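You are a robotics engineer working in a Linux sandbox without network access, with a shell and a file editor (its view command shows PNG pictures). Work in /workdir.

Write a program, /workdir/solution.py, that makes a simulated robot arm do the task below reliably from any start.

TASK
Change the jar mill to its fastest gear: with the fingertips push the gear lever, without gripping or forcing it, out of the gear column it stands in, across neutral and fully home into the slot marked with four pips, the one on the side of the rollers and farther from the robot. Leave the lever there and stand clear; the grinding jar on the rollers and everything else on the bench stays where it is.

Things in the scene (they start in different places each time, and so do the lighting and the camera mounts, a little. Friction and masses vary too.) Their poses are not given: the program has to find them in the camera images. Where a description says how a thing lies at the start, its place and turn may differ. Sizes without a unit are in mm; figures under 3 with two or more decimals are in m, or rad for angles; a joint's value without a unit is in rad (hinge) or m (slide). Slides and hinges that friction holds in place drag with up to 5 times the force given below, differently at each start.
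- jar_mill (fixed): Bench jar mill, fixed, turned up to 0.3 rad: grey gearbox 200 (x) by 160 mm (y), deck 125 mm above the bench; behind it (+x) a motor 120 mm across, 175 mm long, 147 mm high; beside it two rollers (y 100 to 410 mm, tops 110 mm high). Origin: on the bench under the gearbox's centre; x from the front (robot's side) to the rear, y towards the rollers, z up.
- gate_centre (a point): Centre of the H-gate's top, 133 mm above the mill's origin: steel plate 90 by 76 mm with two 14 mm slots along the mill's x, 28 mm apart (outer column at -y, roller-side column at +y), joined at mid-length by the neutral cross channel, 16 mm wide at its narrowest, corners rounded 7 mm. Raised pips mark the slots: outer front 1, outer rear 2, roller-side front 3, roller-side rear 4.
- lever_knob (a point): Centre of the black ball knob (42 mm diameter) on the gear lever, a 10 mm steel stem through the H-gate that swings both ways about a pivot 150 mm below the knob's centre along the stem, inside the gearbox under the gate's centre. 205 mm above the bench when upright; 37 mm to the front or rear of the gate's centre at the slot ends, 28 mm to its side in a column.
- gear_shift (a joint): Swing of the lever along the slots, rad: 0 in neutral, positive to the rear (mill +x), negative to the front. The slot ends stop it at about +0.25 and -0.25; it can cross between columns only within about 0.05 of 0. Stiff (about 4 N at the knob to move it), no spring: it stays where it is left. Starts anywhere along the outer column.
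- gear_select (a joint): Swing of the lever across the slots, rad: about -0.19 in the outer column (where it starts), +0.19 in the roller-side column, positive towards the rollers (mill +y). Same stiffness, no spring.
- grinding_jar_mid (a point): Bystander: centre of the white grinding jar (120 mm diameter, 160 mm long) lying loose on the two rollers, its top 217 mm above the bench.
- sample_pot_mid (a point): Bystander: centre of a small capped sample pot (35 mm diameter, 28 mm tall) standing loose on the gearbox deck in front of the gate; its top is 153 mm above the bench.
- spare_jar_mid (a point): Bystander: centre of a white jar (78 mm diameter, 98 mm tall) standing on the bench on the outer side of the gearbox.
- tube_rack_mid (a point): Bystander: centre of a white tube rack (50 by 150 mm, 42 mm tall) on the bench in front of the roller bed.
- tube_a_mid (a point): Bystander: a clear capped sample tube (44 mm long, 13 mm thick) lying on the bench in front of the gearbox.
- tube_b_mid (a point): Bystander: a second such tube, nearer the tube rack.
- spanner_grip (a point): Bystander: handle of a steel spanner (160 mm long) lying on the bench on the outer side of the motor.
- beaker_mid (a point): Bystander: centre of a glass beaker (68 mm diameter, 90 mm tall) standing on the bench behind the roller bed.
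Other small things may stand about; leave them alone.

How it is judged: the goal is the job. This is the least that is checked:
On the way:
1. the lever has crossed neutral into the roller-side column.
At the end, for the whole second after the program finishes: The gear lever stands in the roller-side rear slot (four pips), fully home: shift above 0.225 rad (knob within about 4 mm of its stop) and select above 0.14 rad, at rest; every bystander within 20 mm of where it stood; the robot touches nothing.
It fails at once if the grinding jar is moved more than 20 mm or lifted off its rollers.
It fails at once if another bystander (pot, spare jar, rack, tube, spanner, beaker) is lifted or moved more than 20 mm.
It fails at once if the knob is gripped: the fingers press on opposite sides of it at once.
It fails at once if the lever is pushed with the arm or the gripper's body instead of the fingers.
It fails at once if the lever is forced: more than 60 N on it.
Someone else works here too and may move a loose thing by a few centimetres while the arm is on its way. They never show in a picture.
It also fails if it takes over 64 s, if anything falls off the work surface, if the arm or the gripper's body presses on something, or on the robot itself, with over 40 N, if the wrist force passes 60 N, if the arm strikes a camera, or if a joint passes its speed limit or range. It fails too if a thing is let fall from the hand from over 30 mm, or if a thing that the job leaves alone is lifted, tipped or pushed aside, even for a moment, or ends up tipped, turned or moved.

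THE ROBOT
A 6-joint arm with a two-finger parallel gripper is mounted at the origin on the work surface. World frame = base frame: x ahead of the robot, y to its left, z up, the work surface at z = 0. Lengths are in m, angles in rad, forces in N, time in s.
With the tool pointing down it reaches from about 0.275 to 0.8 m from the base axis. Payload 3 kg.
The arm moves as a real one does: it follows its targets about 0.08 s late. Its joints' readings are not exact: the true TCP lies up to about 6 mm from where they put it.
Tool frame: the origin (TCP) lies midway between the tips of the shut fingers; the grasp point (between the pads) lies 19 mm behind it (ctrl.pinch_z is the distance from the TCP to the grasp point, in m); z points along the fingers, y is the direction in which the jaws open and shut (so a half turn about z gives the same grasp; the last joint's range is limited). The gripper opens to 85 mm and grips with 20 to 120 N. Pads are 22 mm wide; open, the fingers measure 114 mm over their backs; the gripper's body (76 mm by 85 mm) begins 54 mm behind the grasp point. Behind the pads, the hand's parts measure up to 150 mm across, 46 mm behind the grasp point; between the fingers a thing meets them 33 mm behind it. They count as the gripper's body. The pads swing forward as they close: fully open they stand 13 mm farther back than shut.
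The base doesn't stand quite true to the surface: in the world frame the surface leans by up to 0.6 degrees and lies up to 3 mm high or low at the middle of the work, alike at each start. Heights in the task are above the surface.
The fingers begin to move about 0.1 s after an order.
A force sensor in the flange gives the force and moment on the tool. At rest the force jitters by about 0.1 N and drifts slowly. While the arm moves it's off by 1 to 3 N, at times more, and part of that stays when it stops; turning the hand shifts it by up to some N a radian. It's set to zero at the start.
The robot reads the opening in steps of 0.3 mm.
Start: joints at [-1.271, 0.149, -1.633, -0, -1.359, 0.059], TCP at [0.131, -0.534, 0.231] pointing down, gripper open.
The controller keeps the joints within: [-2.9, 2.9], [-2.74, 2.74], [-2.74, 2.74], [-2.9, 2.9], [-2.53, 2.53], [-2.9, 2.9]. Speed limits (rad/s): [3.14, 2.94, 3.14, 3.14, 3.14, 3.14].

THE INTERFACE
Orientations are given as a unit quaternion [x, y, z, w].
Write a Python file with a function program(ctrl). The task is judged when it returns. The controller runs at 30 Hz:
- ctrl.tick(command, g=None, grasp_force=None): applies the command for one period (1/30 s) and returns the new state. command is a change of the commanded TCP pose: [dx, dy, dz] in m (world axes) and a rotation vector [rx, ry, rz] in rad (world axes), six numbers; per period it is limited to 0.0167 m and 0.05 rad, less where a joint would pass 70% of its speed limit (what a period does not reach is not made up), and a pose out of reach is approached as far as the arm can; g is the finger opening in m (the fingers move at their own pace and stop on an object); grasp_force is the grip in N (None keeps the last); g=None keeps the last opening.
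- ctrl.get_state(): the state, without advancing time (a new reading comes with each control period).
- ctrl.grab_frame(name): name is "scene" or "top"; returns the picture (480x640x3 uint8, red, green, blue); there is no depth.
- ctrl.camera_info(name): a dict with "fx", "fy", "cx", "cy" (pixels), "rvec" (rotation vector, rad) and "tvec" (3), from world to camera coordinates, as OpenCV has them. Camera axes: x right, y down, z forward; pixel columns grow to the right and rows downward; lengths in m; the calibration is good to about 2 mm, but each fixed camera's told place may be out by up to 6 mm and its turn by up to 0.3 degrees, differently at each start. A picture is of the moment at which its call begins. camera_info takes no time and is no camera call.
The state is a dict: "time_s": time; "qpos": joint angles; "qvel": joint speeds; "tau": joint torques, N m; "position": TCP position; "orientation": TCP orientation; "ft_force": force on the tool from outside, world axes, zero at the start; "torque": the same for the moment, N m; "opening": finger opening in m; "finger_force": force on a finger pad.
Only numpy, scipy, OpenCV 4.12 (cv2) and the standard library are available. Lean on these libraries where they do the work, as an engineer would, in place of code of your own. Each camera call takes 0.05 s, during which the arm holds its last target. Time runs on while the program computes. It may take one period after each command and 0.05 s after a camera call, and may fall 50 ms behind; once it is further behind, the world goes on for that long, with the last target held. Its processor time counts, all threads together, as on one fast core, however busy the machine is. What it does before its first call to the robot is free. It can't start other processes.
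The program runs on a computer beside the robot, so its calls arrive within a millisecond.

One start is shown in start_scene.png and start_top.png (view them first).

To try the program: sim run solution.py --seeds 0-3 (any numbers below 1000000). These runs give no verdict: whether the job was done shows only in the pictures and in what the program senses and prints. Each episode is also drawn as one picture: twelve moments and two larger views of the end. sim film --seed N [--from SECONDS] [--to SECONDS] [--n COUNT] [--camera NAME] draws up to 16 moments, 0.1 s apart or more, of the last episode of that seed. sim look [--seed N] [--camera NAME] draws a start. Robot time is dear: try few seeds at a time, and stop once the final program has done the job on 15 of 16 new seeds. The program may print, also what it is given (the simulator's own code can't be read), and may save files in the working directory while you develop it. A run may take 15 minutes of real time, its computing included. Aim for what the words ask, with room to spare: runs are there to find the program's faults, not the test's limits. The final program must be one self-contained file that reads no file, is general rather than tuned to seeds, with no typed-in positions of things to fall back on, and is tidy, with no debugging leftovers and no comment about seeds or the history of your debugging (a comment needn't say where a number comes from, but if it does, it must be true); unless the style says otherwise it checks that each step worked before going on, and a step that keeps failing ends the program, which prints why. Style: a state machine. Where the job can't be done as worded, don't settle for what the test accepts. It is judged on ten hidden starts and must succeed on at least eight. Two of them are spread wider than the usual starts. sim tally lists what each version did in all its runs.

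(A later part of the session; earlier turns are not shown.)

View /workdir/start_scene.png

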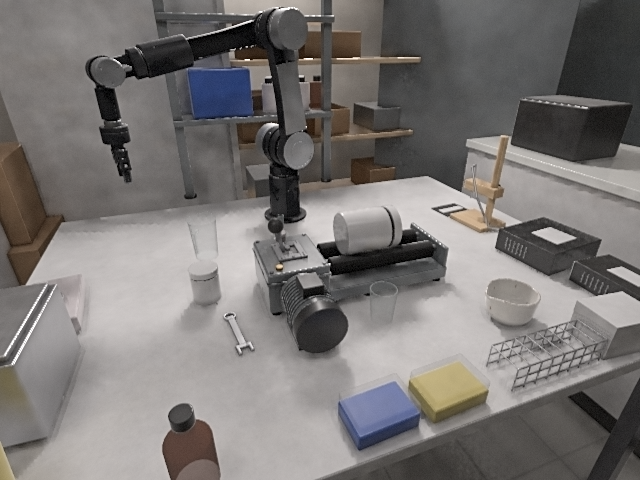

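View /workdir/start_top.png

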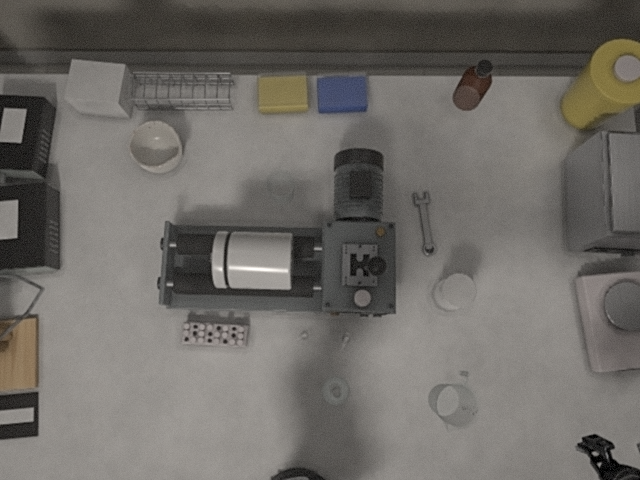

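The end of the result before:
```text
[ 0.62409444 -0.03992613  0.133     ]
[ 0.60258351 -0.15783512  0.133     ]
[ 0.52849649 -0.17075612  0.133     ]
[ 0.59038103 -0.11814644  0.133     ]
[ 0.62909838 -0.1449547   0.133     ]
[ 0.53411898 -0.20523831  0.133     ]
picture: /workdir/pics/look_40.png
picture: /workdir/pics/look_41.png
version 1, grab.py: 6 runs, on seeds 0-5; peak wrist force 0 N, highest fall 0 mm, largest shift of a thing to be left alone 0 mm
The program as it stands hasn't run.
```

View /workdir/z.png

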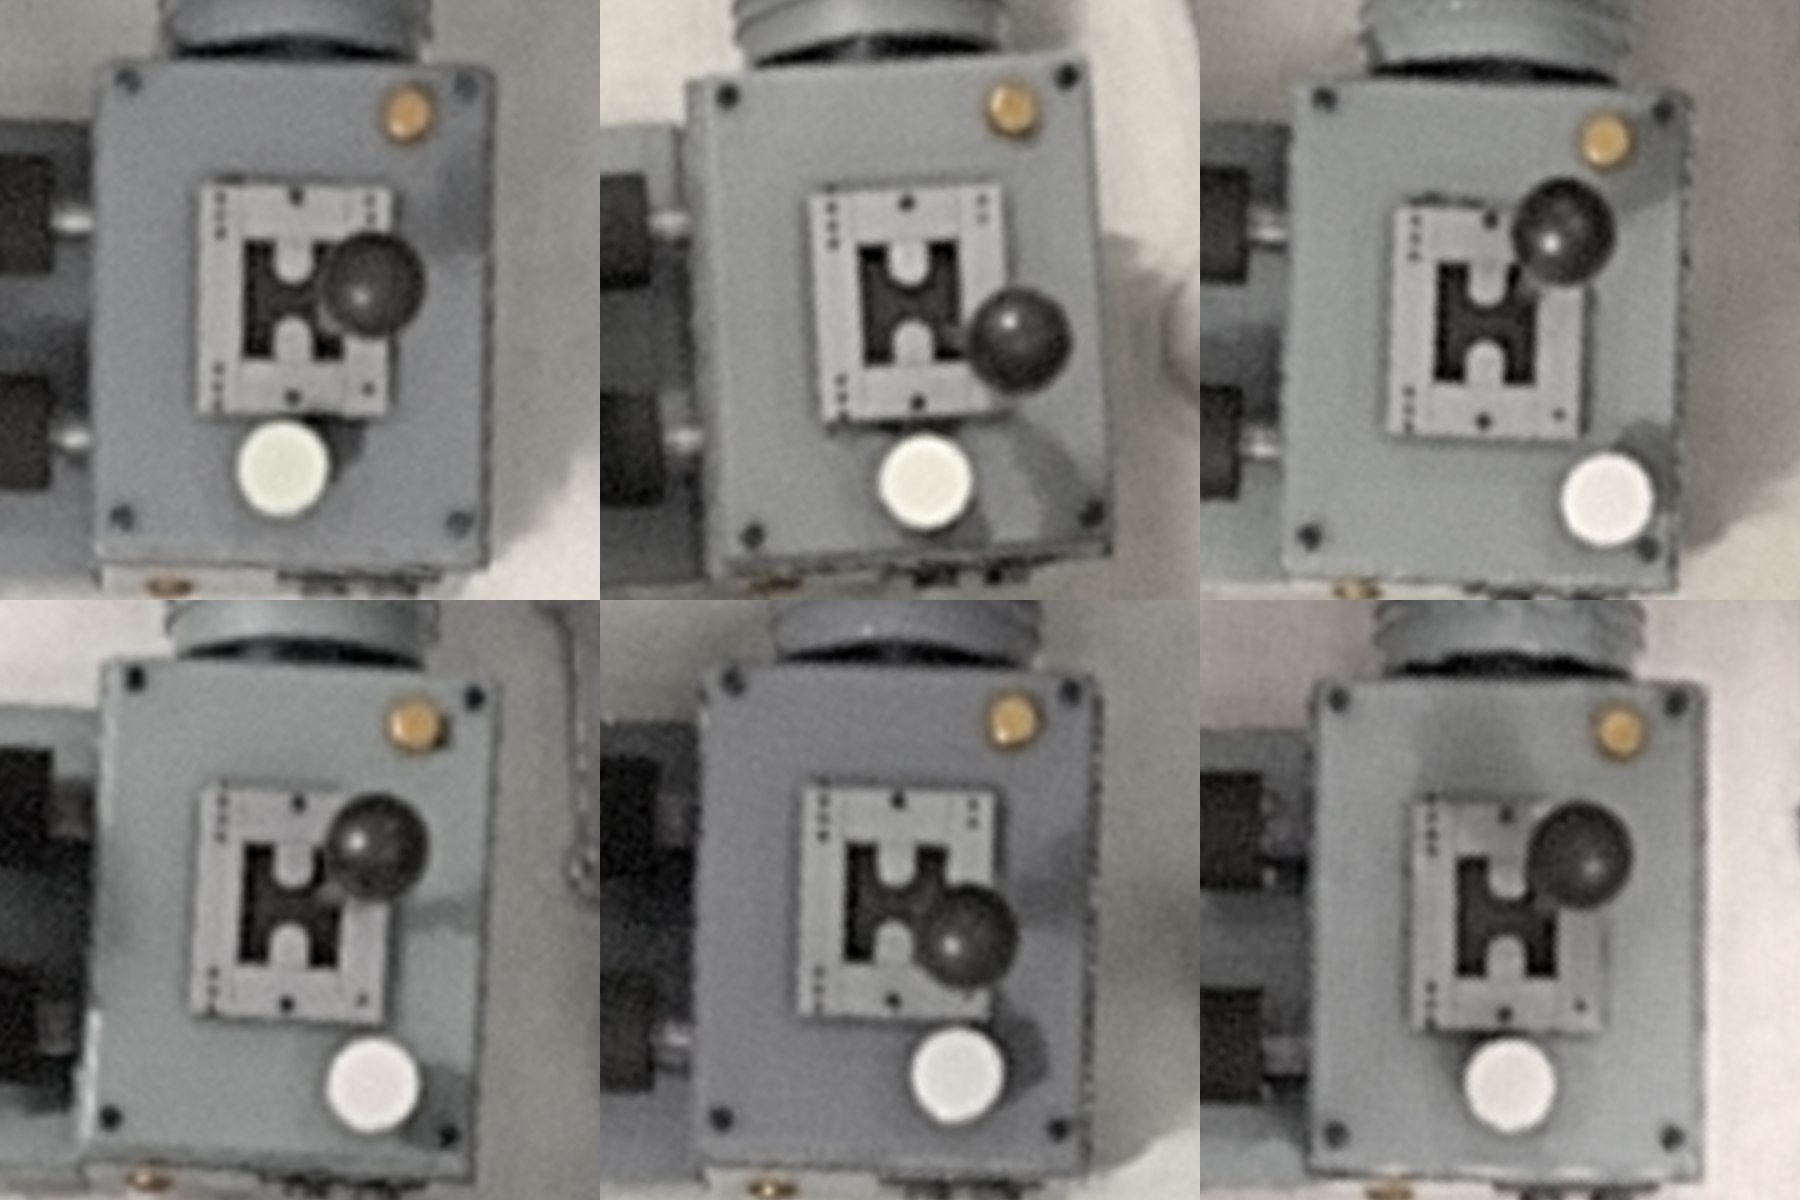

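```bash
cd /workdir; python3 -c "
import cv2,numpy as np
I=[cv2.imread('pics/look_%d.png'%k)[70:390,150:470] for k in range(2,42)]
print(cv2.imread('pics/look_2.png').shape)
cv2.imwrite('z.png',cv2.resize(np.vstack([np.hstack(I[r*8:r*8+8]) for r in range(5)]),None,fx=.78,fy=.78,interpolation=cv2.INTER_AREA))"
```

View /workdir/z.png

```text
(480, 640, 3)
```

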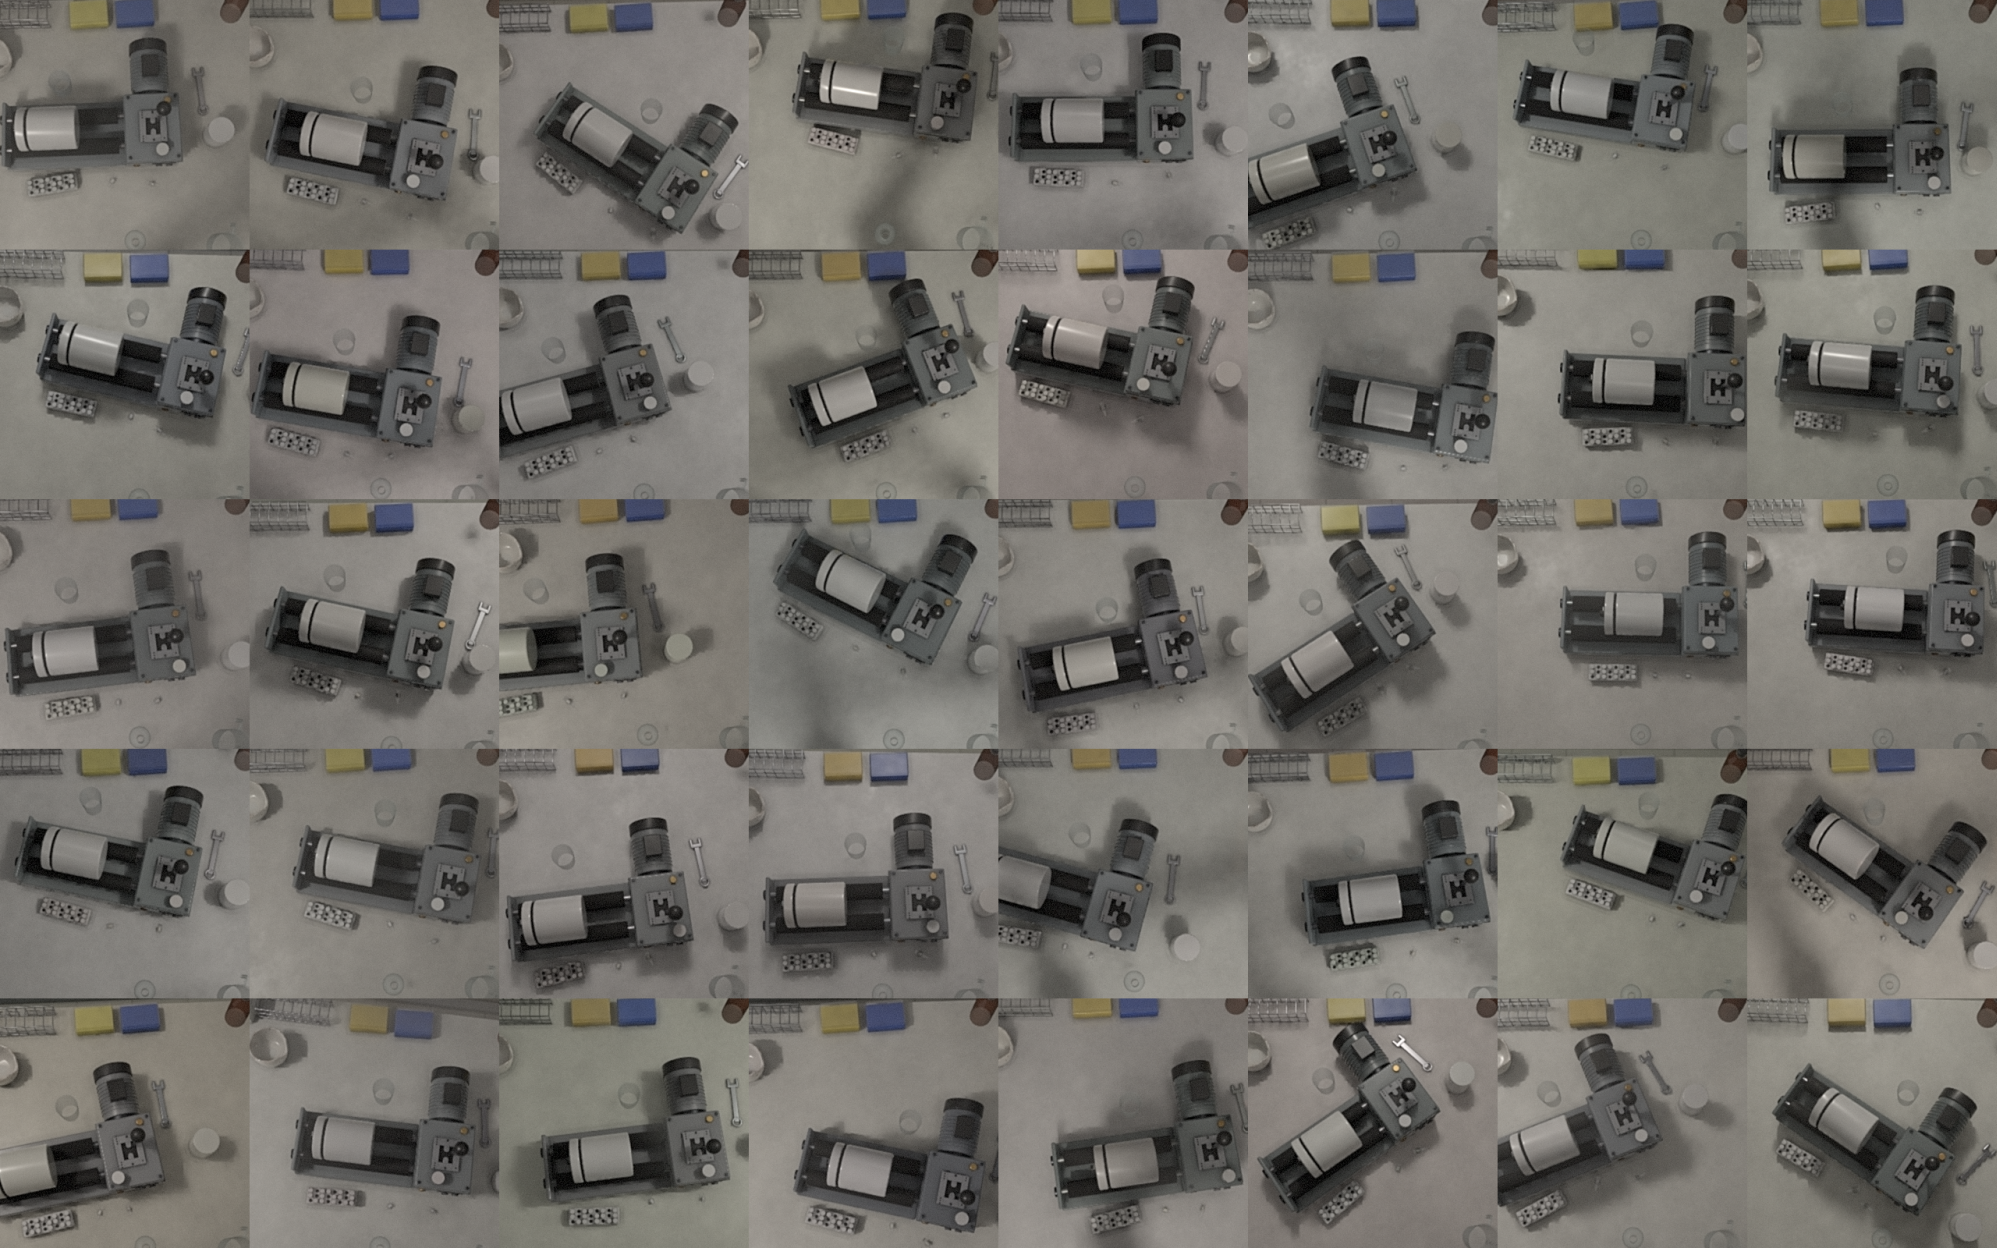

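```bash
cd /workdir; cat > vis.py <<'E'
"""Change the jar mill to fourth gear by pushing the lever with the shut fingertips.

A state machine. The top camera finds the H-gate and the knob; the lever is then moved in
straight strokes (to neutral, across, home), each measured from where the wrist sensor feels
the fingers meet the knob. After every stroke the hand stands clear and the camera checks it.
Lengths are in m. "Mill coordinates" are x (rear) and y (roller side) from the gate's centre.
"""
import cv2
import numpy as np
from scipy.ndimage import map_coordinates
from scipy.optimize import least_squares
from scipy.spatial.transform import Rotation

# The mill.
GATE_Z = 0.133
PIVOT_Z = 0.055
LEVER = 0.150
KNOB_R = 0.021
COLUMN_Y = 0.028
SLOT_END_X = 0.037


class Failure(Exception):
    """A step cannot be done; the message says why."""


def rot2(angle):
    c, s = np.cos(angle), np.sin(angle)
    return np.array([[c, -s], [s, c]])


def knob_height(knob):
    """Height of the knob's centre when it stands at the given mill coordinates."""
    return PIVOT_Z + np.sqrt(LEVER ** 2 - knob @ knob)


# ---------------------------------------------------------------- vision

class Frame:
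    """A place and a turn on the bench."""

    def __init__(self, origin, yaw):
        self.origin, self.yaw = np.asarray(origin, float), float(yaw)

    def to_world(self, p):
        return self.origin + rot2(self.yaw) @ p

    def to_local(self, p):
        return rot2(-self.yaw) @ (p - self.origin)


class View:
    """The mean of a few grey pictures, with the camera's calibration."""

    def __init__(self, pictures, info):
        self.grey = cv2.cvtColor(np.mean(pictures, axis=0, dtype=np.float32), cv2.COLOR_RGB2GRAY)
        rotation = cv2.Rodrigues(np.asarray(info["rvec"], float))[0]
        k = np.array([[info["fx"], 0, info["cx"]], [0, info["fy"], info["cy"]], [0, 0, 1]])
        self.projection = k @ np.column_stack([rotation, info["tvec"]])
        self.eye = -rotation.T @ info["tvec"]

    def plan(self, frame, z, half, step):
        """Square plan of the level plane at height z, centred on the frame.

        It reaches `half` cells of size `step` each way; columns run along x, rows along y.
        """
        to_world = np.zeros((4, 3))
        to_world[:2, :2] = rot2(frame.yaw) * step
        to_world[:, 2] = [*frame.to_world(np.full(2, -half * step)), z, 1]
        return cv2.warpPerspective(self.grey, self.projection @ to_world, (2 * half + 1,) * 2,
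                                   flags=cv2.INTER_CUBIC | cv2.WARP_INVERSE_MAP,
                                   borderMode=cv2.BORDER_REPLICATE)

    def slide(self, point, z_from, z_to):
        """Where the line of sight through a point at one height meets another height."""
        return self.eye[:2] + (point - self.eye[:2]) * (self.eye[2] - z_to) / (self.eye[2] - z_from)


def grid_mm(half, step):
    axis = np.arange(-half, half + 1) * step * 1000
    return np.meshgrid(axis, axis)


def gate_drawing(half, step):
    """Plan of the gate on its deck, without the lever, in shades relative to the deck's."""
    fine = 4
    x, y = grid_mm(half * fine, step / fine)
    ax, ay = np.abs(x), np.abs(y)
    shade = np.ones(x.shape, np.float32)
    shade[(ax < 47) & (ay < 40)] = 0.75  # the plate's shaded rim
    shade[(ax < 45) & (ay < 38)] = 1.25
    tongues = np.hypot(np.minimum(ax - 15, 0), y) < 7
    shade[(ax < 24.5) & (ay < 21) & ~tongues] = 0.3
    shade[np.hypot(ax - 40, y) < 3] = 0.4  # screws
    shade[np.hypot(ax - 88, ay - 68) < 4.5] = 0.4
    return cv2.GaussianBlur(shade, (0, 0), 0.0012 * fine / step)[::fine, ::fine].copy()


def detail(plan, step):
    """Fine structure of a plan, free of the light's level and of soft shadows."""
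    return plan / (cv2.GaussianBlur(plan, (0, 0), 0.012 / step) + 1e-3) - 1


def search_gate(view, count=3):
    """The likeliest rough frames of the gate within the arm's reach, its front to the robot."""
    step, half, reach = 0.0025, 21, 200
    template = detail(gate_drawing(half + 12, step), step)[12:-12, 12:-12]
    found = []
    for yaw in np.arange(-1.1, 1.11, 0.1):
        frame = Frame((0.55, 0.0), yaw)
        plan = detail(view.plan(frame, GATE_Z, reach, step), step)
        _, score, _, cell = cv2.minMaxLoc(cv2.matchTemplate(plan, template, cv2.TM_CCOEFF_NORMED))
        found.append((score, Frame(frame.to_world((np.array(cell) + half - reach) * step), yaw)))
    return [frame for _, frame in sorted(found, key=lambda f: -f[0])[:count]]


def refine_gate(view, frame, knob):
    """Align the drawing with the picture, leaving out the knob and the pot. -> frame, score"""
    step, half = 0.001, 100
    x, y = grid_mm(half, step)
    plan = view.plan(frame, GATE_Z, half, step)
    deck = (np.abs(x) < 96) & (np.abs(y) < 76)
    level = np.median(plan[deck])
    seen = 1000 * frame.to_local(view.slide(frame.to_world(knob), knob_height(knob), GATE_Z))
    pot = cv2.morphologyEx(((plan > 1.3 * level) & (x < -44)).astype(np.uint8), cv2.MORPH_OPEN,
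                           np.ones((13, 13), np.uint8))
    use = deck & (np.hypot(x - seen[0], y - seen[1]) > 27)
    use &= cv2.dilate(pot, np.ones((13, 13), np.uint8)) == 0

    def masked_detail(image):
        weight = use.astype(np.float32)
        mean = cv2.GaussianBlur(image * weight, (0, 0), 8) / (cv2.GaussianBlur(weight, (0, 0), 8) + 1e-6)
        return (image / (mean + 1e-3) - 1) * weight

    try:
        score, warp = cv2.findTransformECC(
            masked_detail(gate_drawing(half, step)), masked_detail(plan),
            np.eye(2, 3, dtype=np.float32), cv2.MOTION_EUCLIDEAN,
            (cv2.TERM_CRITERIA_COUNT | cv2.TERM_CRITERIA_EPS, 30, 1e-4), use.astype(np.uint8), 5)
    except cv2.error:
        return frame, 0.0
    centre = (warp @ [half, half, 1] - half) * step
    return Frame(frame.to_world(centre), frame.yaw + np.arctan2(warp[1, 0], warp[0, 0])), score


def find_knob(view, gate):
    """Mill coordinates of the knob's centre, and the share of its outline that was seen."""
    step, half, z = 0.001, 80, 0.201
    plan = view.plan(gate, z, half, step)
    radius = KNOB_R / step

    # Roughly: the darkest full disc in the lever's range, its highlight removed.
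    disc = cv2.getStructuringElement(cv2.MORPH_ELLIPSE, (39, 39)).astype(np.float32)
    matt = cv2.morphologyEx(plan, cv2.MORPH_OPEN, np.ones((9, 9), np.uint8))
    brightness = cv2.filter2D(matt, -1, disc / disc.sum())
    x, y = grid_mm(half, step)
    in_range = ((np.abs(x) < 46) & (np.abs(y) < 40)).astype(np.uint8)
    centre = np.array(cv2.minMaxLoc(brightness, in_range)[2], float)

    # Finely: a circle through the dark-to-light edges around it.
    angles = np.linspace(0, 2 * np.pi, 72, endpoint=False)
    rays = np.column_stack([np.cos(angles), np.sin(angles)])
    smooth = cv2.GaussianBlur(plan, (0, 0), 1.0)
    for span in (7, 4, 3):
        radii = np.arange(radius - span, radius + span + 0.1, 0.25)
        points = centre + rays[:, None] * radii[:, None]
        slope = np.gradient(map_coordinates(smooth, points.T[::-1], order=3).T, radii, axis=1)
        edges = points[np.arange(len(rays)), slope.argmax(axis=1)]
        edges = edges[slope.max(axis=1) > 0.04 * np.median(plan)]
        if len(edges) < 12:
            return np.zeros(2), 0.0
        fit = least_squares(lambda c: np.linalg.norm(edges - c, axis=1) - radius, centre,
                            loss="cauchy", f_scale=1.0)
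        centre = fit.x
    seen = gate.to_world((centre - half) * step)
    knob = gate.to_local(seen)
    knob = gate.to_local(view.slide(seen, z, knob_height(knob)))
    return knob, np.count_nonzero(np.abs(fit.fun) < 1.5) / len(rays)


def find_gate(view):
    """The gate's frame and how well the picture matches it (0 to 1)."""
    results = []
    for frame in search_gate(view):
        for _ in range(2):
            frame, score = refine_gate(view, frame, find_knob(view, frame)[0])
        results.append((frame, score))
    return max(results, key=lambda r: r[1])
E
cat > tv.py <<'E'
import pickle,glob,cv2,numpy as np,time,sys
from vis import *
cv2.setNumThreads(1)
D=[pickle.load(open(f,'rb')) for f in sorted(glob.glob('data/g*.pkl'))]
S=[(d['top'][:4],d['info']['top']) for d in D]+[([cv2.imread('pics/look_%d.png'%k)[...,::-1]],D[0]['info']['top']) for k in range(2,42)]
out=[]
for ims,info in S:
    t=time.process_time();v=View(ims,info);g,s=find_gate(v);k,q=find_knob(v,g)
    print(np.round(g.origin,3),'%.3f s=%.2f'%(g.yaw,s),np.round(k*1000,1),'%.2f t=%.2f'%(q,time.process_time()-t))
    p=cv2.cvtColor(np.clip(v.plan(g,GATE_Z,120,.0009)*2,0,255).astype('u1'),cv2.COLOR_GRAY2BGR)
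    c=lambda a:tuple(int(round((120+b/.0009)*16)) for b in a)
    cv2.rectangle(p,c((-.045,-.038)),c((.045,.038)),(0,255,0),1,16,4)
    for a in(-1,1):
        for b in(-1,1):cv2.circle(p,c((a*.088,b*.068)),110,(0,255,0),1,16,4)
    cv2.circle(p,c(g.to_local(v.slide(g.to_world(k),knob_height(k),GATE_Z))),int(16*.0225/.0009),(0,0,255),1,16,4)
    out.append(p)
out+=[out[0]*0]*2
cv2.imwrite('z.png',np.vstack([np.hstack(out[r*8:r*8+8]) for r in range(6)]))
E
python3 tv.py
```

View /workdir/z.png

```text
[ 0.624 -0.037] 0.108 s=0.89 [-13.  -27.8] 0.67 t=0.49
[ 0.603 -0.162] 0.388 s=0.91 [-28.9 -27.5] 0.79 t=0.49
[ 0.522 -0.162] -0.396 s=0.93 [ 21.8 -26.2] 0.58 t=0.48
[ 0.588 -0.114] -0.117 s=0.91 [  6.8 -27.2] 0.65 t=0.50
[ 0.628 -0.143] -0.368 s=0.89 [-30.4 -27.4] 0.81 t=0.51
[ 0.527 -0.203] -0.609 s=0.92 [  7.8 -27.6] 0.67 t=0.49
[ 0.583 -0.121] 0.020 s=0.90 [ 32.2 -28.5] 0.93 t=0.48
[ 0.49  -0.178] -0.228 s=0.88 [-16.6 -25.7] 0.57 t=0.53
[ 0.407 -0.185] -0.600 s=0.82 [ 12.1 -27.7] 0.54 t=0.56
[ 0.657 -0.257] -0.165 s=0.87 [ 24.6 -30.8] 0.89 t=0.48
[ 0.593 -0.161] -0.015 s=0.81 [-15.5 -17.3] 0.28 t=0.52
[ 0.532 -0.054] 0.305 s=0.82 [ -7.9 -29.9] 0.74 t=0.49
[ 0.632 -0.162] -0.187 s=0.92 [ 32.  -28.8] 0.64 t=0.50
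[ 0.491 -0.182] -0.018 s=0.90 [ -0.6 -28.4] 0.50 t=0.51
[ 0.584 -0.236] -0.256 s=0.85 [-18.3 -31.4] 0.74 t=0.52
[ 0.495 -0.14 ] -0.191 s=0.87 [  6.4 -32.1] 0.69 t=0.50
[ 0.566 -0.071] 0.244 s=0.83 [-19.2 -27. ] 0.69 t=0.51
[ 0.62  -0.234] 0.331 s=0.86 [ 17.1 -29.3] 0.76 t=0.51
[ 0.621 -0.146] -0.245 s=0.84 [-31.1 -28. ] 0.81 t=0.51
[ 0.446 -0.302] -0.204 s=0.89 [ -3.1 -26.3] 0.81 t=0.52
[ 0.544 -0.311] -0.071 s=0.83 [  5.1 -31.3] 1.00 t=0.51
[ 0.583 -0.213] -0.112 s=0.78 [-37.  -30.5] 0.94 t=0.55
[ 0.534 -0.149] 0.100 s=0.87 [ -2.3 -28.9] 0.72 t=0.52
[ 0.519 -0.172] -0.236 s=0.86 [  0.6 -29.5] 0.67 t=0.49
[ 0.533 -0.   ] 0.070 s=0.89 [  0.3 -29. ] 0.79 t=0.52
[ 0.601 -0.18 ] -0.497 s=0.86 [ 17.1 -29.7] 0.86 t=0.51
[ 0.518 -0.182] 0.175 s=0.88 [  4.3 -28.2] 0.64 t=0.49
[ 0.606 -0.101] 0.558 s=0.88 [  6.1 -27.6] 0.76 t=0.52
[ 0.6   -0.297] -0.052 s=0.87 [ 21.4 -27.8] 0.62 t=0.52
[ 0.606 -0.287] -0.085 s=0.90 [-24.  -27.9] 0.74 t=0.56
[ 0.584 -0.166] -0.236 s=0.88 [  9.4 -26.6] 0.93 t=0.49
[ 0.56  -0.253] -0.214 s=0.90 [-29.7 -28.6] 0.79 t=0.51
[ 0.488 -0.144] 0.106 s=0.80 [-28.3 -28.3] 0.61 t=0.52
[ 0.502 -0.168] 0.020 s=0.77 [-14.3 -28.8] 0.71 t=0.51
[ 0.487 -0.021] -0.283 s=0.92 [-32.5 -28.7] 0.53 t=0.53
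[ 0.537 -0.281] 0.110 s=0.91 [ 18.1 -26.9] 0.82 t=0.48
[ 0.572 -0.294] -0.360 s=0.86 [ 17.9 -29.4] 0.65 t=0.50
[ 0.502 -0.179] -0.644 s=0.92 [-31.2 -26.3] 0.72 t=0.57
[ 0.509 -0.053] 0.189 s=0.91 [ 23.8 -28.4] 0.86 t=0.47
[ 0.493 -0.241] -0.143 s=0.90 [  7.6 -28.2] 0.49 t=0.50
[ 0.515 -0.249] 0.108 s=0.83 [-16.3 -29.1] 0.82 t=0.58
[ 0.393 -0.257] -0.227 s=0.89 [-19.1 -30.9] 0.74 t=0.53
[ 0.499 -0.284] 0.125 s=0.88 [ 20.6 -29.7] 0.92 t=0.50
[ 0.665 -0.117] 0.582 s=0.79 [ -4.3 -27.8] 0.81 t=0.55
[ 0.608 -0.045] 0.363 s=0.87 [ 24.3 -27.5] 0.68 t=0.51
[ 0.452 -0.156] -0.622 s=0.86 [ 31.4 -31.9] 0.49 t=0.49
```

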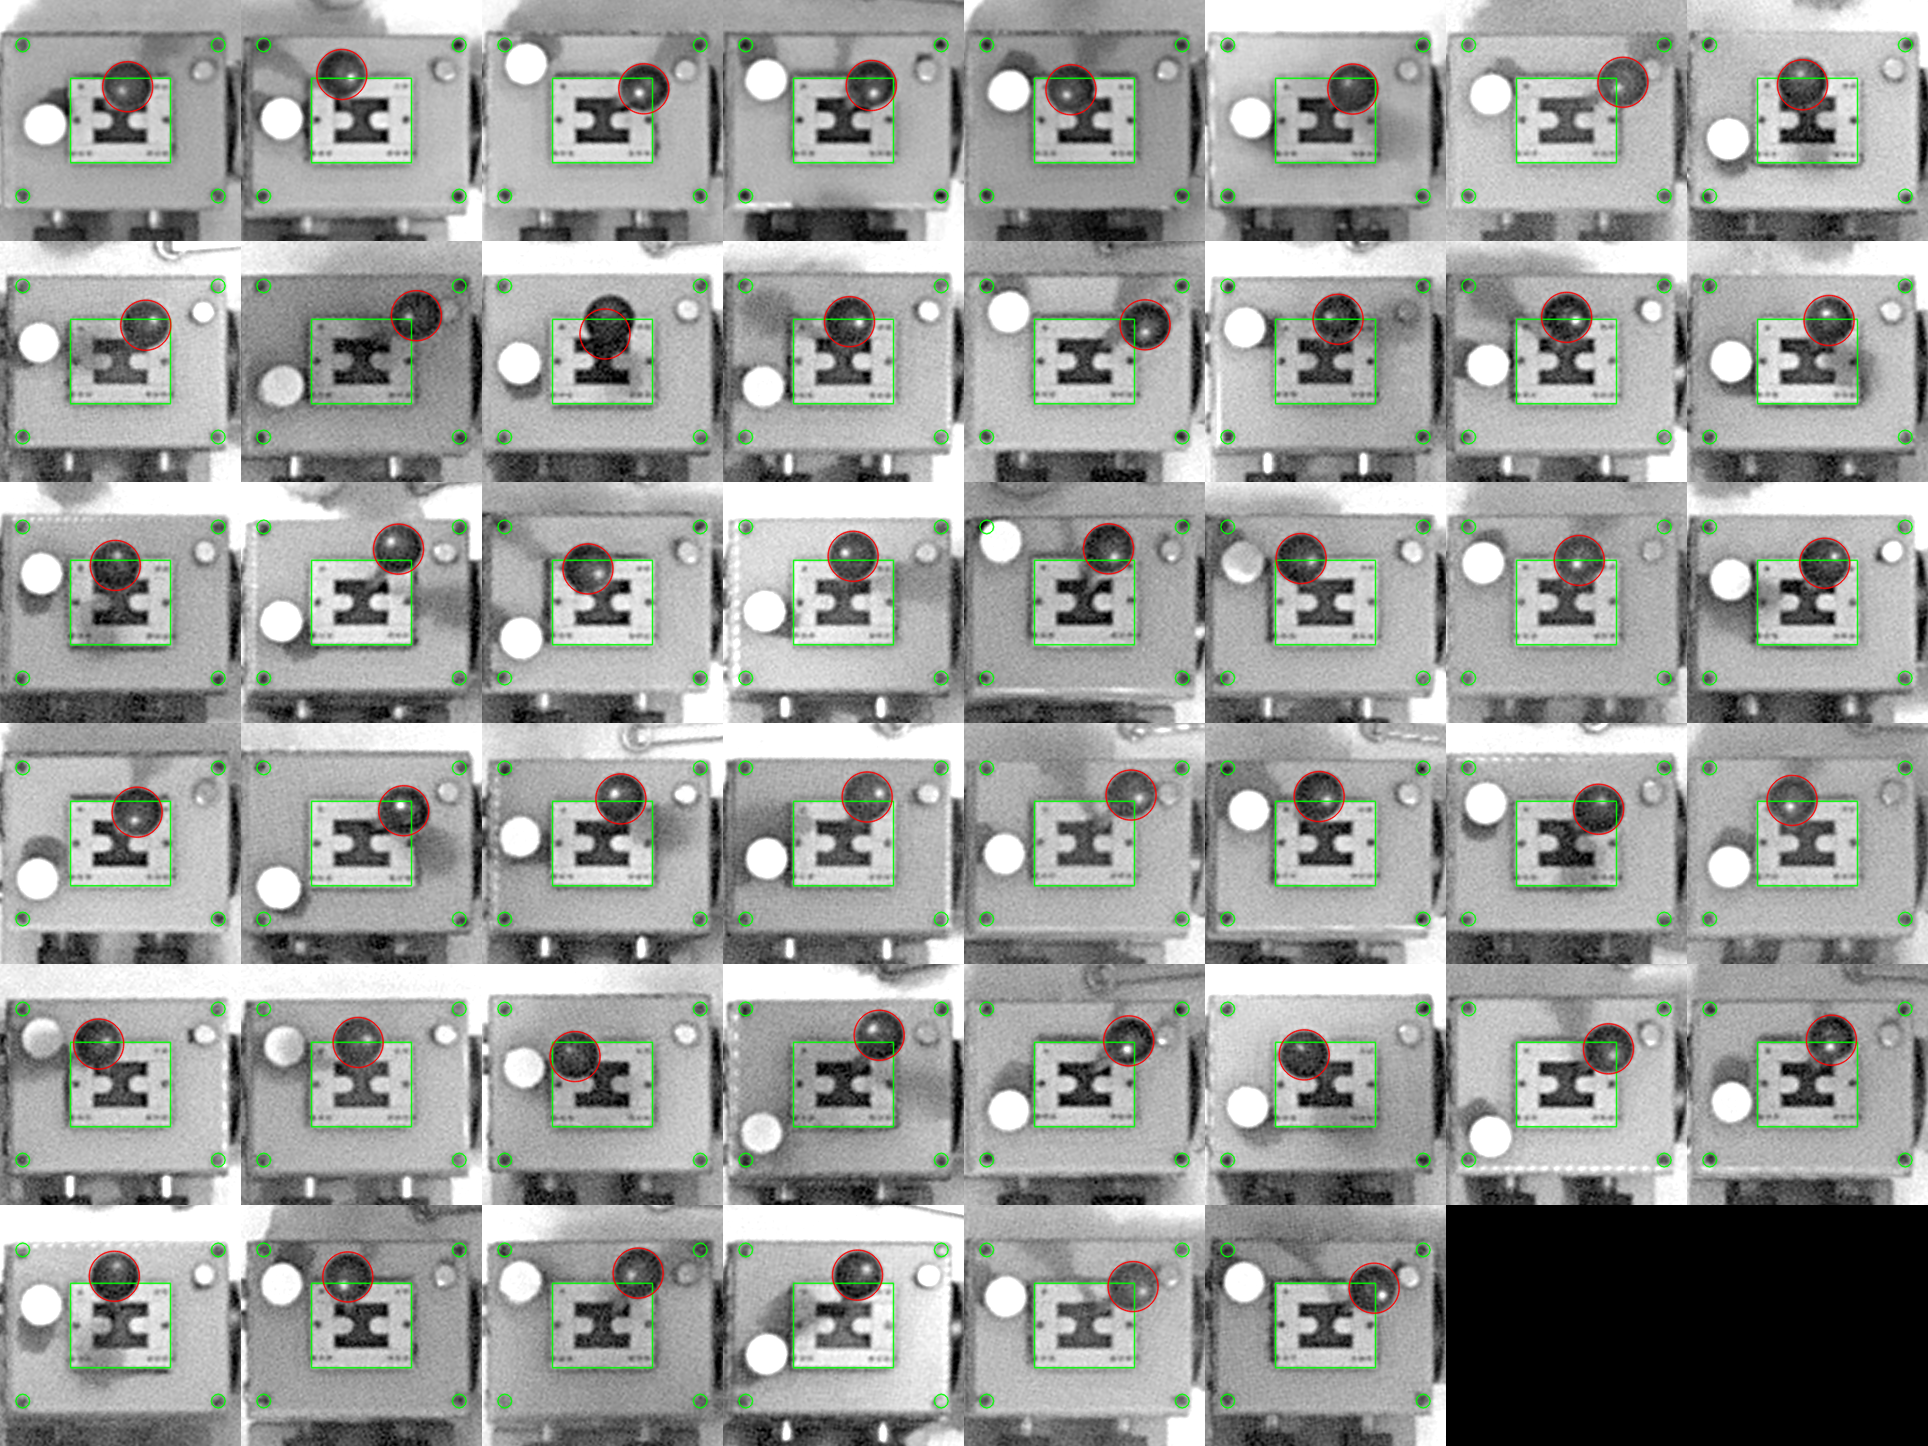

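```bash
cd /workdir; python3 - <<'E'
s=open('vis.py').read()
a=s.index('def find_knob');b=s.index('def find_gate')
s=s[:a]+'''def find_knob(view, gate):
    """Mill coordinates of the knob's centre, and the share of its outline that was seen."""
    step, half, z = 0.001, 80, 0.201
    plan = view.plan(gate, z, half, step)
    plan = cv2.GaussianBlur(plan / np.median(plan), (0, 0), 1.0)
    radius = KNOB_R / step

    # Roughly: the dark disc in the lever's range with the most outline of the right size.
    x, y = grid_mm(26, step)
    distance = np.hypot(x, y) + 1e-6
    ring = np.exp(-0.5 * ((distance - radius) / 1.5) ** 2)
    disc = (distance < radius - 2).astype(float)
    gy, gx = np.gradient(cv2.GaussianBlur(plan, (0, 0), 1.0))
    strength = np.hypot(gx, gy) + 0.03
    outline = (cv2.filter2D(gx / strength, -1, ring * x / distance)
               + cv2.filter2D(gy / strength, -1, ring * y / distance)) / ring.sum()
    brightness = cv2.filter2D(np.minimum(plan, 1), -1, disc / disc.sum())
    x, y = grid_mm(half, step)
    in_range = ((np.abs(x) < 46) & (np.abs(y) < 40)).astype(np.uint8)
    centre = np.array(cv2.minMaxLoc(outline - brightness, in_range)[3], float)

    # Finely: the ball whose silhouette passes through the dark-to-light edges around it.
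    sight = np.append(gate.to_local(view.eye[:2]) - (centre - half) * step, view.eye[2] - z)
    slant = sight[:2] / np.linalg.norm(sight)

    def off_silhouette(c, edges):
        d = edges - c
        return np.sqrt((d ** 2).sum(axis=1) - (d @ slant) ** 2) - radius

    angles = np.linspace(0, 2 * np.pi, 72, endpoint=False)
    rays = np.column_stack([np.cos(angles), np.sin(angles)])
    for span in (4, 3):
        radii = np.arange(radius - span, radius + span + 1, 0.25)
        points = centre + rays[:, None] * radii[:, None]
        slope = np.gradient(map_coordinates(plan, points.T[::-1], order=3).T, radii, axis=1)
        edges = points[np.arange(len(rays)), slope.argmax(axis=1)][slope.max(axis=1) > 0.04]
        if len(edges) < 12:
            return np.zeros(2), 0.0
        fit = least_squares(off_silhouette, centre, args=(edges,), loss="cauchy")
        centre = fit.x
    seen = gate.to_world((centre - half) * step)
    knob = gate.to_local(view.slide(seen, z, knob_height(gate.to_local(seen))))
    return knob, np.count_nonzero(np.abs(fit.fun) < 1.5) / len(rays)


'''+s[b:]
open('vis.py','w').write(s)
E
sed 's/^    seen = gate.to_world((centre - half) \* step)/    print("r",np.median(fit.fun).round(2),end=" ")\n&/' vis.py > vis2.py; sed 's/from vis /from vis2 /' tv.py > tv2.py; python3 tv2.py | sed 's/^\(r [^ ]* \)\{6\}//'
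```

```text
r -0.58 [ 0.624 -0.037] 0.108 s=0.89 [-12.6 -27.6] 0.49 t=0.50
r -1.4 [ 0.603 -0.162] 0.388 s=0.91 [-28.7 -29.3] 0.51 t=0.51
r -0.92 [ 0.522 -0.162] -0.396 s=0.92 [ 21.3 -26. ] 0.50 t=0.49
r -0.73 [ 0.588 -0.114] -0.117 s=0.91 [  6.3 -26.8] 0.57 t=0.47
r -0.97 [ 0.628 -0.143] -0.368 s=0.88 [-29.4 -27.5] 0.64 t=0.52
r -1.01 [ 0.527 -0.203] -0.609 s=0.92 [  7.2 -27.6] 0.58 t=0.48
r -0.86 [ 0.583 -0.121] 0.021 s=0.90 [ 32.1 -28.5] 0.85 t=0.46
r -0.54 [ 0.49  -0.178] -0.227 s=0.88 [-16.8 -27.5] 0.72 t=0.46
r -1.27 [ 0.407 -0.185] -0.600 s=0.82 [ 11.7 -27.6] 0.46 t=0.50
r -1.06 [ 0.657 -0.257] -0.165 s=0.87 [ 25.  -31.3] 0.62 t=0.46
r -0.17 [ 0.593 -0.161] -0.015 s=0.89 [-11.4 -28.7] 0.81 t=0.45
r -0.96 [ 0.532 -0.054] 0.306 s=0.83 [ -7.9 -29.7] 0.67 t=0.48
r -1.33 [ 0.632 -0.162] -0.187 s=0.92 [ 31.3 -29.2] 0.53 t=0.48
r -0.94 [ 0.491 -0.182] -0.018 s=0.90 [ -3.1 -28.6] 0.47 t=0.49
r -1.16 [ 0.584 -0.236] -0.256 s=0.85 [-18.6 -30.8] 0.65 t=0.48
r -1.37 [ 0.495 -0.14 ] -0.191 s=0.87 [  6.2 -31.3] 0.49 t=0.49
r -0.74 [ 0.566 -0.071] 0.244 s=0.83 [-19.9 -26.5] 0.57 t=0.48
r -1.5 [ 0.62  -0.234] 0.331 s=0.86 [ 17.7 -29.2] 0.50 t=0.44
r -0.49 [ 0.621 -0.146] -0.245 s=0.84 [-31.2 -27.7] 0.67 t=0.47
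r -1.02 [ 0.446 -0.302] -0.204 s=0.89 [ -2.6 -25.6] 0.65 t=0.47
r -0.76 [ 0.544 -0.311] -0.071 s=0.83 [  4.9 -31. ] 0.85 t=0.47
r -0.83 [ 0.583 -0.213] -0.112 s=0.78 [-37.1 -30.5] 0.93 t=0.50
r -0.57 [ 0.534 -0.149] 0.100 s=0.87 [ -2.3 -28.7] 0.72 t=0.51
r -0.91 [ 0.519 -0.172] -0.236 s=0.86 [  0.1 -29.3] 0.53 t=0.49
r -0.8 [ 0.533 -0.   ] 0.070 s=0.89 [ -0. -29.] 0.72 t=0.48
r -0.66 [ 0.601 -0.18 ] -0.495 s=0.86 [ 16.8 -29.5] 0.74 t=0.52
r -1.26 [ 0.518 -0.182] 0.175 s=0.88 [  3.8 -27.7] 0.47 t=0.52
r -0.98 [ 0.606 -0.101] 0.558 s=0.88 [  5.5 -26.9] 0.57 t=0.51
r -0.92 [ 0.6   -0.297] -0.052 s=0.87 [ 21.8 -29.8] 0.58 t=0.58
r -1.34 [ 0.606 -0.287] -0.085 s=0.90 [-23.5 -27.3] 0.50 t=0.50
r -0.75 [ 0.584 -0.166] -0.236 s=0.88 [  9.  -26.5] 0.81 t=0.51
r -1.14 [ 0.56  -0.253] -0.214 s=0.90 [-30.3 -27.9] 0.58 t=0.49
r -0.92 [ 0.487 -0.144] 0.106 s=0.81 [-30.2 -28.6] 0.56 t=0.51
r -1.09 [ 0.502 -0.168] 0.019 s=0.77 [-14.9 -28.7] 0.62 t=0.49
r -1.07 [ 0.487 -0.021] -0.282 s=0.92 [-32.8 -28.5] 0.53 t=0.48
r -1.36 [ 0.537 -0.281] 0.110 s=0.91 [ 17.5 -26.3] 0.54 t=0.53
r -1.55 [ 0.572 -0.294] -0.360 s=0.86 [ 19.1 -30.1] 0.44 t=0.47
r -1.08 [ 0.502 -0.179] -0.644 s=0.92 [-32.  -27.6] 0.69 t=0.47
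r -0.88 [ 0.509 -0.053] 0.189 s=0.91 [ 23.6 -28.3] 0.81 t=0.42
r -1.56 [ 0.493 -0.241] -0.143 s=0.90 [  7.2 -27.6] 0.44 t=0.46
r -1.13 [ 0.515 -0.249] 0.108 s=0.83 [-16.3 -29.6] 0.62 t=0.48
r -1.4 [ 0.393 -0.257] -0.227 s=0.89 [-18.8 -31.5] 0.54 t=0.50
r -0.88 [ 0.499 -0.284] 0.125 s=0.88 [ 20.8 -29.8] 0.88 t=0.47
r -1.18 [ 0.665 -0.117] 0.581 s=0.79 [ -4.9 -27. ] 0.58 t=0.50
r -0.85 [ 0.608 -0.045] 0.363 s=0.87 [ 25.1 -27.6] 0.67 t=0.48
r -0.86 [ 0.452 -0.156] -0.622 s=0.87 [ 32.  -31.9] 0.49 t=0.48
```

```bash
cd /workdir; python3 - <<'E'
s=open('vis.py').read()
s=s.replace('''    def off_silhouette(c, edges):
        d = edges - c
        return np.sqrt((d ** 2).sum(axis=1) - (d @ slant) ** 2) - radius
''','''    def off_silhouette(ball, edges):
        d = edges - ball[:2]
        return np.sqrt((d ** 2).sum(axis=1) - (d @ slant) ** 2) - ball[2]
''')
s=s.replace('''        fit = least_squares(off_silhouette, centre, args=(edges,), loss="cauchy")
        centre = fit.x
''','''        fit = least_squares(off_silhouette, [*centre, radius - 1], args=(edges,), loss="cauchy",
                            bounds=([-np.inf, -np.inf, radius - 2], [np.inf, np.inf, radius + 1]))
        centre = fit.x[:2]
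''').replace("radius - span, radius + span + 1, 0.25","radius - span, radius + span, 0.25")
open('vis.py','w').write(s)
E
python3 tv.py | awk '{printf "%s | ", $0} NR%2==0{print ""}'
cat > probe.py <<'E'
import numpy as np, cv2
from scipy.spatial.transform import Rotation as R
def program(ctrl):
    s=ctrl.get_state();p=np.array(s['position']);r=R.from_quat(s['orientation'])
    def go(P,yaw,n):
        nonlocal p,r
        Rt=R.from_euler('z',yaw)*R.from_euler('x',np.pi)
        d=np.r_[np.array(P)-p,(Rt*r.inv()).as_rotvec()];u=np.diff((1-np.cos(np.linspace(0,np.pi,n+1)))/2)
        for k in u: ctrl.tick(d*k,g=0.0,grasp_force=40)
        for k in range(6): s=ctrl.tick(np.zeros(6))
        p=np.array(P);r=Rt;print(s['position'],s['ft_force'],s['qpos'],s['opening'])
    go([.2,-.53,.36],-1.2,25);go([.68,-.36,.33],0,60)
    a=ctrl.grab_frame('scene');t=ctrl.grab_frame('top');go([.68,-.36,.33],-np.pi/2,60);b=ctrl.grab_frame('scene')
    cv2.imwrite('grip.png',np.hstack([a,b,t])[...,::-1]);print(ctrl.camera_info('scene'))
E
sim run probe.py --seeds 0
```

View /workdir/grip.png

```text
[ 0.624 -0.037] 0.108 s=0.89 [-13.  -29.3] 0.85 t=0.50 | [ 0.603 -0.162] 0.388 s=0.91 [-28.9 -28.3] 0.97 t=0.49 | 
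[ 0.522 -0.162] -0.396 s=0.92 [ 22.2 -27.4] 0.96 t=0.49 | [ 0.588 -0.114] -0.118 s=0.91 [  7.  -28.3] 0.90 t=0.47 | 
[ 0.628 -0.143] -0.368 s=0.89 [-30.6 -28.4] 0.83 t=0.53 | [ 0.527 -0.203] -0.610 s=0.92 [  8.2 -28.6] 0.90 t=0.52 | 
[ 0.583 -0.121] 0.021 s=0.90 [ 32.3 -28.5] 1.00 t=0.50 | [ 0.49  -0.178] -0.227 s=0.88 [-16.5 -28.4] 0.88 t=0.47 | 
[ 0.407 -0.185] -0.600 s=0.82 [ 12.2 -28.8] 0.92 t=0.52 | [ 0.657 -0.257] -0.165 s=0.87 [ 24.6 -30.5] 0.90 t=0.50 | 
[ 0.593 -0.161] -0.015 s=0.89 [-11.3 -29.2] 0.85 t=0.49 | [ 0.532 -0.054] 0.305 s=0.83 [ -8.  -30.7] 0.86 t=0.50 | 
[ 0.632 -0.162] -0.187 s=0.92 [ 32.5 -28. ] 1.00 t=0.51 | [ 0.491 -0.182] -0.018 s=0.90 [ -1.6 -30.3] 0.92 t=0.49 | 
[ 0.584 -0.236] -0.256 s=0.85 [-18.1 -31.7] 0.90 t=0.49 | [ 0.495 -0.14 ] -0.191 s=0.87 [  6.3 -32.1] 0.89 t=0.48 | 
[ 0.567 -0.071] 0.247 s=0.83 [-19.  -27.5] 0.92 t=0.48 | [ 0.62  -0.234] 0.331 s=0.86 [ 16.6 -29.7] 0.99 t=0.48 | 
[ 0.621 -0.146] -0.245 s=0.84 [-31.2 -29. ] 0.83 t=0.47 | [ 0.446 -0.302] -0.204 s=0.89 [ -3.2 -26.7] 0.97 t=0.48 | 
[ 0.544 -0.311] -0.071 s=0.83 [  5.  -31.3] 1.00 t=0.46 | [ 0.583 -0.213] -0.112 s=0.78 [-36.9 -30.4] 0.99 t=0.44 | 
[ 0.534 -0.149] 0.099 s=0.87 [ -2.4 -29.5] 0.78 t=0.47 | [ 0.519 -0.172] -0.236 s=0.86 [  0.6 -30.4] 0.92 t=0.47 | 
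[ 0.533 -0.   ] 0.070 s=0.89 [  0.7 -29.2] 0.89 t=0.44 | [ 0.601 -0.18 ] -0.495 s=0.86 [ 17. -30.] 0.92 t=0.48 | 
[ 0.518 -0.182] 0.175 s=0.88 [  3.9 -29.1] 0.93 t=0.52 | [ 0.606 -0.101] 0.557 s=0.88 [  6.2 -27.8] 0.92 t=0.46 | 
[ 0.6   -0.297] -0.052 s=0.87 [ 21.  -28.3] 0.90 t=0.46 | [ 0.606 -0.287] -0.085 s=0.90 [-24.3 -28.4] 0.96 t=0.49 | 
[ 0.584 -0.166] -0.236 s=0.88 [  9.3 -26.7] 0.93 t=0.45 | [ 0.56  -0.253] -0.214 s=0.90 [-29.7 -29. ] 0.94 t=0.45 | 
[ 0.488 -0.144] 0.106 s=0.81 [-28.9 -29.3] 0.92 t=0.47 | [ 0.502 -0.168] 0.020 s=0.77 [-14.4 -29.5] 0.92 t=0.48 | 
[ 0.487 -0.021] -0.283 s=0.92 [-32.6 -29.8] 0.93 t=0.46 | [ 0.537 -0.281] 0.110 s=0.91 [ 18.5 -26.8] 1.00 t=0.46 | 
[ 0.572 -0.294] -0.360 s=0.86 [ 18.1 -28.7] 0.94 t=0.50 | [ 0.502 -0.179] -0.644 s=0.92 [-31.4 -26.8] 0.94 t=0.53 | 
[ 0.509 -0.053] 0.189 s=0.91 [ 24.1 -28.5] 0.94 t=0.48 | [ 0.493 -0.241] -0.143 s=0.90 [  7.4 -29.5] 0.89 t=0.52 | 
[ 0.515 -0.249] 0.108 s=0.83 [-16.  -28.8] 1.00 t=0.50 | [ 0.393 -0.257] -0.227 s=0.89 [-18.8 -30.4] 0.99 t=0.50 | 
[ 0.499 -0.284] 0.125 s=0.88 [ 20.6 -29.8] 0.97 t=0.51 | [ 0.665 -0.117] 0.582 s=0.79 [ -3.9 -27.7] 0.94 t=0.52 | 
[ 0.608 -0.045] 0.363 s=0.87 [ 23.9 -27.7] 0.85 t=0.52 | [ 0.452 -0.156] -0.622 s=0.86 [ 30.1 -31. ] 0.94 t=0.52 | 
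seed 0: ran (6.88 s)
  peaks (forces smoothed over 0.04 s; joint_speed as a share of its limit): {'wrist_N': 1.34, 'joint_speed': 0.38}
  printed:
    [ 0.19960432 -0.53054334  0.36207199] [-0.90982111  0.45538795  0.1242028 ] [-1.15388198e+00  1.62048145e-01 -1.35764557e+00  8.79928463e-05
     -1.61723157e+00  4.76840307e-02] 0.0
    [ 0.68083604 -0.35847016  0.32829645] [-8.93292371 -4.80591023 -0.56661511] [-4.42598542e-01  8.25511661e-01 -5.28803305e-01  8.36353998e-05
     -1.78947461e+00 -4.45164140e-01] 0.0
    [ 0.68081963 -0.35847481  0.32953427] [ 1.60470006 -0.69497707 -0.49899188] [-4.42612774e-01  8.25514484e-01 -5.26284157e-01  8.27476500e-05
     -1.79117155e+00  1.12525624e+00] 0.0
    {'fx': 380.86850042900755, 'fy': 380.86850042900755, 'cx': 318.3472200030007, 'cy': 241.80482217665343, 'rvec': array([ 1.77277095,  1.22561822, -0.70742832]), 'tvec': array([-0.14900613, -0.13675833,  1.53664059])}
seed 0 drawn, picture: /workdir/pics/film_7_0.png
1 run
```

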